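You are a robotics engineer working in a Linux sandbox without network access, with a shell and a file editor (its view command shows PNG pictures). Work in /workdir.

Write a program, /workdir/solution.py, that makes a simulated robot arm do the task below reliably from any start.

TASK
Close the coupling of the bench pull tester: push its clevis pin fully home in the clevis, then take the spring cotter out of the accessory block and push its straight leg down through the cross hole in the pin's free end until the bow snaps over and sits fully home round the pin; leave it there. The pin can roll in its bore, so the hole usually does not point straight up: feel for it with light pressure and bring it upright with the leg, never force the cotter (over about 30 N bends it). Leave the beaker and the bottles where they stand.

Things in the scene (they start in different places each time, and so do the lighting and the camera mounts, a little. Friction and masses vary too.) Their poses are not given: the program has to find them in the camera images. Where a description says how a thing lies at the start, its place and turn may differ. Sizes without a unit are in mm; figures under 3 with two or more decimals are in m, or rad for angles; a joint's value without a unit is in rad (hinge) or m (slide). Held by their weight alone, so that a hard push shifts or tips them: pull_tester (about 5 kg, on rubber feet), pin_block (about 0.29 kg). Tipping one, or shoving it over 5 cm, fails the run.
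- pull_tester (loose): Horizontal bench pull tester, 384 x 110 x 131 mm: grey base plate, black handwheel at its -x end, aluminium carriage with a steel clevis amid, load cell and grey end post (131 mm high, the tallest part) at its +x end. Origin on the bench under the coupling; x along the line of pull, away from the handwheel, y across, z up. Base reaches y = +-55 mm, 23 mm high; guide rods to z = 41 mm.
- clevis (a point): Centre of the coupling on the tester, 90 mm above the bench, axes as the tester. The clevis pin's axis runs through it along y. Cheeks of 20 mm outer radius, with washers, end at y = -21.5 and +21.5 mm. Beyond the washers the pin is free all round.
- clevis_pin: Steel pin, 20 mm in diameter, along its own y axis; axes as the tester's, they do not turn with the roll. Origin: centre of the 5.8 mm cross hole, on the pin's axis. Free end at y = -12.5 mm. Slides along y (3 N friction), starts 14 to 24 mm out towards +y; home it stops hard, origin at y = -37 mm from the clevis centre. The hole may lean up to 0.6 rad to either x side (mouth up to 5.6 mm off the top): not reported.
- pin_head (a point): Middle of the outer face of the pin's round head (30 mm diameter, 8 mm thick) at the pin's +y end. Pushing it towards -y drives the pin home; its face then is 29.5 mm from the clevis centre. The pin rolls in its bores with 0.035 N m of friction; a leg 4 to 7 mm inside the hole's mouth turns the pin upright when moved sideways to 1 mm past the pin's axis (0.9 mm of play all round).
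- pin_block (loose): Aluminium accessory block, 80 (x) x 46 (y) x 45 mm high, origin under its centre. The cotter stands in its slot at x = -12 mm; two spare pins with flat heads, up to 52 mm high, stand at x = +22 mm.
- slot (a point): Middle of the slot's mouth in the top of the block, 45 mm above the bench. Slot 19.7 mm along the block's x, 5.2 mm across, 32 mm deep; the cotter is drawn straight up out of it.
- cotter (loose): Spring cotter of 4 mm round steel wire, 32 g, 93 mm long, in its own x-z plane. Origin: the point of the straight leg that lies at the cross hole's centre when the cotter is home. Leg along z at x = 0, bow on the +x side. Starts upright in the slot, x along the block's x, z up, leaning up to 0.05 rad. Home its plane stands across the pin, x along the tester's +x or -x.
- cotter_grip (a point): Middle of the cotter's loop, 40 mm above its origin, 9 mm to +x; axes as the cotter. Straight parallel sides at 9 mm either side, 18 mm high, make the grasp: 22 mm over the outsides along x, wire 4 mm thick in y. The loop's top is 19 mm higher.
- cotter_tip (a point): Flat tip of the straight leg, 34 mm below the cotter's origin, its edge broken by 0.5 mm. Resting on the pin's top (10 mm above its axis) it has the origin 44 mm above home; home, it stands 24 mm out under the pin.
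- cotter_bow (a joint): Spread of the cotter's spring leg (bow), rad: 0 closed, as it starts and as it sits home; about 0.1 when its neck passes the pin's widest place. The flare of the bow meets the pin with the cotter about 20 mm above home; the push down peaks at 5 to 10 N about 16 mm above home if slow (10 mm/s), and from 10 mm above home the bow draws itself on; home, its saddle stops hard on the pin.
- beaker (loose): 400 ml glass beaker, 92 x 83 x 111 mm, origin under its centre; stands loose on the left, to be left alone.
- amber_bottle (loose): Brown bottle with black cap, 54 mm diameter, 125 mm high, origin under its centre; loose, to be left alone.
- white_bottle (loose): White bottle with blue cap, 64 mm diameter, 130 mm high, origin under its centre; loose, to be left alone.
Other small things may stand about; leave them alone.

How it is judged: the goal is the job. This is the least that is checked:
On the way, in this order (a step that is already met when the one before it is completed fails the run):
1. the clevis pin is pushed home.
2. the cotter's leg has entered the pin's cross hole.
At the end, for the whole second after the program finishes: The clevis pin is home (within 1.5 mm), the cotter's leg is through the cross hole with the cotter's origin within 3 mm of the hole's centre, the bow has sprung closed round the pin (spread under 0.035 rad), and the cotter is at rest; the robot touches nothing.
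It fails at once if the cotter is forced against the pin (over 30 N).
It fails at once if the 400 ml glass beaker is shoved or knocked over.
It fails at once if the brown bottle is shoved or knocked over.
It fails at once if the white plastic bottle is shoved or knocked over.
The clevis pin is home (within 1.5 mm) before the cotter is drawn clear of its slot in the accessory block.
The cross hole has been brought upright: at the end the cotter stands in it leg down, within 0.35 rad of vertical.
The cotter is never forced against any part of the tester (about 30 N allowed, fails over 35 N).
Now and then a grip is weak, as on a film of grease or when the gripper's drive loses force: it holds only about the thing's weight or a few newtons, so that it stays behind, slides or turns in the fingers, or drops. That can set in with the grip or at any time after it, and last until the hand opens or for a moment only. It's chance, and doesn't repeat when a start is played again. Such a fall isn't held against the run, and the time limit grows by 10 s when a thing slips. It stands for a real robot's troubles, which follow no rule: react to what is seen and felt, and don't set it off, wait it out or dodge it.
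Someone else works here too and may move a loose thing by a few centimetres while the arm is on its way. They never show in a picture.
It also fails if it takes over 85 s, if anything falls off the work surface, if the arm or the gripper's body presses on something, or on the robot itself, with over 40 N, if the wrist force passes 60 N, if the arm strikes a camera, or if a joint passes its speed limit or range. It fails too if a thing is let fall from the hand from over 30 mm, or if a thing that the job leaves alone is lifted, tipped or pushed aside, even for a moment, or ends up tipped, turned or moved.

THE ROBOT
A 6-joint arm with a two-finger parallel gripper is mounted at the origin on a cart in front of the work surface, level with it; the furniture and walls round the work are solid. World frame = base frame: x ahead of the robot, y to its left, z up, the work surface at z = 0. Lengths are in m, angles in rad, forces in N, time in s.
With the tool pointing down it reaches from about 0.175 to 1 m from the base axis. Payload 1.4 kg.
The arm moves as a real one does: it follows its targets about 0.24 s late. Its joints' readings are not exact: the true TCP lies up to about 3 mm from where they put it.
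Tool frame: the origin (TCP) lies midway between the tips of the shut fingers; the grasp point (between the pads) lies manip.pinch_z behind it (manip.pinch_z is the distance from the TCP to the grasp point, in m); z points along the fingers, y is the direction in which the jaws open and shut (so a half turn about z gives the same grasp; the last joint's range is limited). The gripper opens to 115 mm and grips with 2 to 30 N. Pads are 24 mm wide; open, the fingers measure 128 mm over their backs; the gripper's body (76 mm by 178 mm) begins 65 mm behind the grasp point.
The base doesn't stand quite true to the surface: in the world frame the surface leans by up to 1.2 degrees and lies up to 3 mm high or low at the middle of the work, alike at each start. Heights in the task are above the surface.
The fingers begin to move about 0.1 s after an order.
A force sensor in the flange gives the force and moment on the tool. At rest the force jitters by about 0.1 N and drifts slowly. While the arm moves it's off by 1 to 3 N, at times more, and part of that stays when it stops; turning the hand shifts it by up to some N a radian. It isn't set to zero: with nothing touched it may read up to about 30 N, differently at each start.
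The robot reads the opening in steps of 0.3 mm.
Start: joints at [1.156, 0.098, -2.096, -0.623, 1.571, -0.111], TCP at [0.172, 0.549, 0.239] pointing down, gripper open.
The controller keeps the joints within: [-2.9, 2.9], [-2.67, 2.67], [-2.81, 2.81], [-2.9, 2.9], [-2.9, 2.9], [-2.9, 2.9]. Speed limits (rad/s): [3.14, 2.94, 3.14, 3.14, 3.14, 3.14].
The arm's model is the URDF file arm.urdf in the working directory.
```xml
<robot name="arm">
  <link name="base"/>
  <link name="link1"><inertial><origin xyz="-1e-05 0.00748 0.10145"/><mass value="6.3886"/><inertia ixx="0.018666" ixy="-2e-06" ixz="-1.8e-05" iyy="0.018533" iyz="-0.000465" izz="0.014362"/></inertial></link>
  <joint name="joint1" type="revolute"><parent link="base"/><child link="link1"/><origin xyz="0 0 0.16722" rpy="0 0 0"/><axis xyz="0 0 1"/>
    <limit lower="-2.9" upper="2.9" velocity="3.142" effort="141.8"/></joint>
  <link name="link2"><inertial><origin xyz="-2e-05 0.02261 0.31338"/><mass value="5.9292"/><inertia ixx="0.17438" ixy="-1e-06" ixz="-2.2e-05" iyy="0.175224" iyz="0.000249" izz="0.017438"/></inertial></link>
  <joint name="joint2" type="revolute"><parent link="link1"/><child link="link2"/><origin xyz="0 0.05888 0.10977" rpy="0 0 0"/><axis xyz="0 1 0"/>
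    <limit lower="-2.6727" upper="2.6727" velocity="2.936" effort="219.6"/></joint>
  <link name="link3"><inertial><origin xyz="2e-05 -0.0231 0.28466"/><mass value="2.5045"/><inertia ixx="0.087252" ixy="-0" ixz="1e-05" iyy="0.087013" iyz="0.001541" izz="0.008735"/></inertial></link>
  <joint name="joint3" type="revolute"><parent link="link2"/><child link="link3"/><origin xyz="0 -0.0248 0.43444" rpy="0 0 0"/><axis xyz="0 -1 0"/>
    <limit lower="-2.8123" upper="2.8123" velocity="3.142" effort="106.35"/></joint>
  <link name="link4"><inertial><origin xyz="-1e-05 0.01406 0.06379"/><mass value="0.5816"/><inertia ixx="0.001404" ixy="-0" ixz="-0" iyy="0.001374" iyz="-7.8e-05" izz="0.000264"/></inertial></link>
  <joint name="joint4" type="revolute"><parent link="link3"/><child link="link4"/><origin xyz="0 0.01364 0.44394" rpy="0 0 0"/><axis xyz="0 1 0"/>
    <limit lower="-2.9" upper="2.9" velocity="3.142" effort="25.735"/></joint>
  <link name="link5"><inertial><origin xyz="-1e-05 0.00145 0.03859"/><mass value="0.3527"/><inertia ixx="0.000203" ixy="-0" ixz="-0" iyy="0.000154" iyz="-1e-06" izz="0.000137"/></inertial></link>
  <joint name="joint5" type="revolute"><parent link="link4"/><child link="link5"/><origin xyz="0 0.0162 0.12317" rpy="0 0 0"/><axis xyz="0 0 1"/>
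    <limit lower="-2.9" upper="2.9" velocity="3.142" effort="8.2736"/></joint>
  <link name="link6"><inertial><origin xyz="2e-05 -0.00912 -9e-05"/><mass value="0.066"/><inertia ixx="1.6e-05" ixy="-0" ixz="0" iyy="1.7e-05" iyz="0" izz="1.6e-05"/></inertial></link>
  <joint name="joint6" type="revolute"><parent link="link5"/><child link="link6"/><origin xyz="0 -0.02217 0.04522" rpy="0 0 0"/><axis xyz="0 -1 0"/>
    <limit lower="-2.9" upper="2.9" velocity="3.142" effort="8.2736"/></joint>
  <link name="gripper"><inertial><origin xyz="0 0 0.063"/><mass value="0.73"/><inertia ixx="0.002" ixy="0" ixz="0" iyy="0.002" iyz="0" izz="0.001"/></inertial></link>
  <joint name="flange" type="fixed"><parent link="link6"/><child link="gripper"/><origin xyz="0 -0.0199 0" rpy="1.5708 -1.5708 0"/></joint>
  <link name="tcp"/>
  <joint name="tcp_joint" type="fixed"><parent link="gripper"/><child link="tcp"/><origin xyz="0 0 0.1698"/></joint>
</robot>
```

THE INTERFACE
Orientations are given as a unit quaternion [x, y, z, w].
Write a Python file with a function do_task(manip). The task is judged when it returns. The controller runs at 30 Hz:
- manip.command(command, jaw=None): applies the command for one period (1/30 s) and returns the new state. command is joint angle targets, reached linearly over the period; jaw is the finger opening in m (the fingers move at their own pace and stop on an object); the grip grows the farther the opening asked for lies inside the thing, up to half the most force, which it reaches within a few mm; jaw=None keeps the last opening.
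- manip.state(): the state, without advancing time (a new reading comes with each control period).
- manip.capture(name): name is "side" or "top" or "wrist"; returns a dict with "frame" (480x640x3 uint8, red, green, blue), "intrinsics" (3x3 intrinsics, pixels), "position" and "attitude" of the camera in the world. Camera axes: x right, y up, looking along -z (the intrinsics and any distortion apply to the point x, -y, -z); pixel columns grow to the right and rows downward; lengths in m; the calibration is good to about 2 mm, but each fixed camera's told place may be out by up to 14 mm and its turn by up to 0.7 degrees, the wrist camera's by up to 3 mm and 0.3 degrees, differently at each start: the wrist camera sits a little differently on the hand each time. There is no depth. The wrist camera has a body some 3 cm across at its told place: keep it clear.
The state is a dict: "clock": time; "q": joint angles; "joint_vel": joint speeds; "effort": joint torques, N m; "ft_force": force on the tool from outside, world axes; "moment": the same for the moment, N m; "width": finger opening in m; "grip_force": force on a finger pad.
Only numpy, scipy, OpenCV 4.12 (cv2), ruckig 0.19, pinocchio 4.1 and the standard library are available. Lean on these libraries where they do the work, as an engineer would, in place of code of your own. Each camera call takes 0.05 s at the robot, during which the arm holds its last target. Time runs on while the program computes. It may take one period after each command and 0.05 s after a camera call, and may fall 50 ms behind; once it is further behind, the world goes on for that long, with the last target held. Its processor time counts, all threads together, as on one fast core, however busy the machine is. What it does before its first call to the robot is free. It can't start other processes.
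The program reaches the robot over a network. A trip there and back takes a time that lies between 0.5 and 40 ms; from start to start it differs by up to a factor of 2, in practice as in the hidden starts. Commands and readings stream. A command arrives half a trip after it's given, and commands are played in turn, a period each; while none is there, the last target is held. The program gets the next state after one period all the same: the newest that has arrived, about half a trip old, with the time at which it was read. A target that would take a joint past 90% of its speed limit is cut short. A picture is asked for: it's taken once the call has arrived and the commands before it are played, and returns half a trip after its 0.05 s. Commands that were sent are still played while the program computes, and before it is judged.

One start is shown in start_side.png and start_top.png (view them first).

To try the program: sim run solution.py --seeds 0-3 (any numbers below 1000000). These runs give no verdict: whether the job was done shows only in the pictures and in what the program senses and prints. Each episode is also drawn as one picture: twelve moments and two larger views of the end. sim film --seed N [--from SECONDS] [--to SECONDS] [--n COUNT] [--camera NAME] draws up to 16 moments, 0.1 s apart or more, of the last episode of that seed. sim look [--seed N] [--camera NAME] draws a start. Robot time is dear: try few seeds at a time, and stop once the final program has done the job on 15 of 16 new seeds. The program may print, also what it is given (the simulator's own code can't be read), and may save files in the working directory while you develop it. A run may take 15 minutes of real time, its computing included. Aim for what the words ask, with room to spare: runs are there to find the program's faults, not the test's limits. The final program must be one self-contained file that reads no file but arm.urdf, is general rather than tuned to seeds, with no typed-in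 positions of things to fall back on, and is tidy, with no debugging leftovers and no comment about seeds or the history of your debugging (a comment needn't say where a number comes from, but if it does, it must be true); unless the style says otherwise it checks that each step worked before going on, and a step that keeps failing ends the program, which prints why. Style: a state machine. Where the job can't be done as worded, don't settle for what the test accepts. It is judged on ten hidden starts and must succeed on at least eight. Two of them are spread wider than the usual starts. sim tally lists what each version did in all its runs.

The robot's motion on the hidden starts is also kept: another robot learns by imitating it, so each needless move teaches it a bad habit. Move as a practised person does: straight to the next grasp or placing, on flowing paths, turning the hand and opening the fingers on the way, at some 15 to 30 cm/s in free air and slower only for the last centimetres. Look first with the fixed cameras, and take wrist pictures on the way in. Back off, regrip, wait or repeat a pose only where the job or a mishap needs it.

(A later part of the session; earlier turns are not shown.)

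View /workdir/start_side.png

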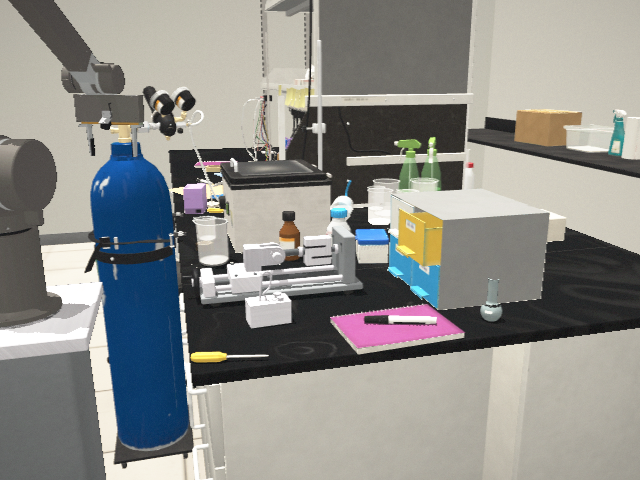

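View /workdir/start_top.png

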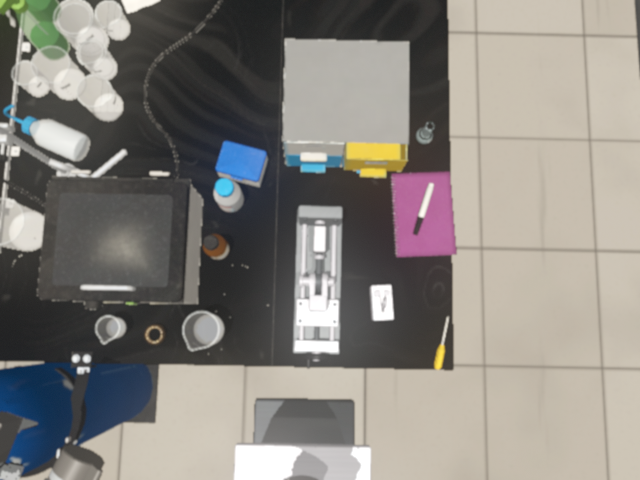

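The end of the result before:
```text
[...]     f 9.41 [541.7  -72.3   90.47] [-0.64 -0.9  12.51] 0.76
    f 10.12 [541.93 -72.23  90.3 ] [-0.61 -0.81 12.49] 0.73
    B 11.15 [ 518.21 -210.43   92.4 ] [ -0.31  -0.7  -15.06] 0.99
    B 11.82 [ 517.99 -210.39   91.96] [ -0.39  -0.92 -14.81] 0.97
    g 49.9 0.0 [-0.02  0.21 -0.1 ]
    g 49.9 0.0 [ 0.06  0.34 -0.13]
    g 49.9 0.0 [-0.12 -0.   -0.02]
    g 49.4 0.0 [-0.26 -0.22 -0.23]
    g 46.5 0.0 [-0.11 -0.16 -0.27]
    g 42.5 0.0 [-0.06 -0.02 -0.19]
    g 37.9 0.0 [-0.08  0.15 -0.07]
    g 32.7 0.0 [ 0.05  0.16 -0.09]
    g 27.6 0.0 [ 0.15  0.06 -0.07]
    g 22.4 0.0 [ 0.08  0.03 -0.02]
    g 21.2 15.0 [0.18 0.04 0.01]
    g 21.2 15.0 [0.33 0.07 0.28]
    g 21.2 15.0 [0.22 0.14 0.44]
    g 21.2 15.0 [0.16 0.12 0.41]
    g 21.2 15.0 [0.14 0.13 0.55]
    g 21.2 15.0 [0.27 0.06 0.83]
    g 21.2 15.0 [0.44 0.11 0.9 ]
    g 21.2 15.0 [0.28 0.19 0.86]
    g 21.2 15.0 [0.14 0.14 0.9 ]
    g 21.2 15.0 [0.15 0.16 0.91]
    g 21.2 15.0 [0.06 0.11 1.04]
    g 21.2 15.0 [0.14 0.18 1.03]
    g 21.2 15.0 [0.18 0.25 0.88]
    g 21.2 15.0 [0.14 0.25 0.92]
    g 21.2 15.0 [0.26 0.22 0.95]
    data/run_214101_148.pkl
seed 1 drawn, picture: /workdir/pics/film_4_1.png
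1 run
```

```bash
cd /workdir; cat > sheet.py <<'E'
import sys,pickle,cv2,numpy as np,glob
f=sys.argv[1] if sys.argv[1]!='-' else sorted(glob.glob('data/run*'))[-1]
shots,log,ex=pickle.load(open(f,'rb'))
idx=[int(a) for a in sys.argv[2].split(',')] if len(sys.argv)>2 and sys.argv[2]!='-' else range(len(shots))
crop=[int(a) for a in sys.argv[3].split(',')] if len(sys.argv)>3 else [0,0,640,480]
n=4; k=480/(crop[2]-crop[0])
ims=[]
for i in idx:
    a=cv2.resize(shots[i]['frame'][crop[1]:crop[3],crop[0]:crop[2],::-1],None,fx=k,fy=k,interpolation=cv2.INTER_CUBIC if k>1 else cv2.INTER_AREA)
    cv2.putText(a,'%d %.1f'%(i,shots[i]['state']['clock']),(5,25),0,.8,(0,0,255),2); ims.append(a)
while len(ims)%n: ims.append(ims[0]*0)
cv2.imwrite(sys.argv[4] if len(sys.argv)>4 else 'v.png',np.vstack([np.hstack(ims[i:i+n]) for i in range(0,len(ims),n)]))
E
python sheet.py - ; python sheet.py - 5,6,7,9,10,12,13,14,15,17,18 200,190,380,420 v2.png
```

View /workdir/v.png

View /workdir/v2.png

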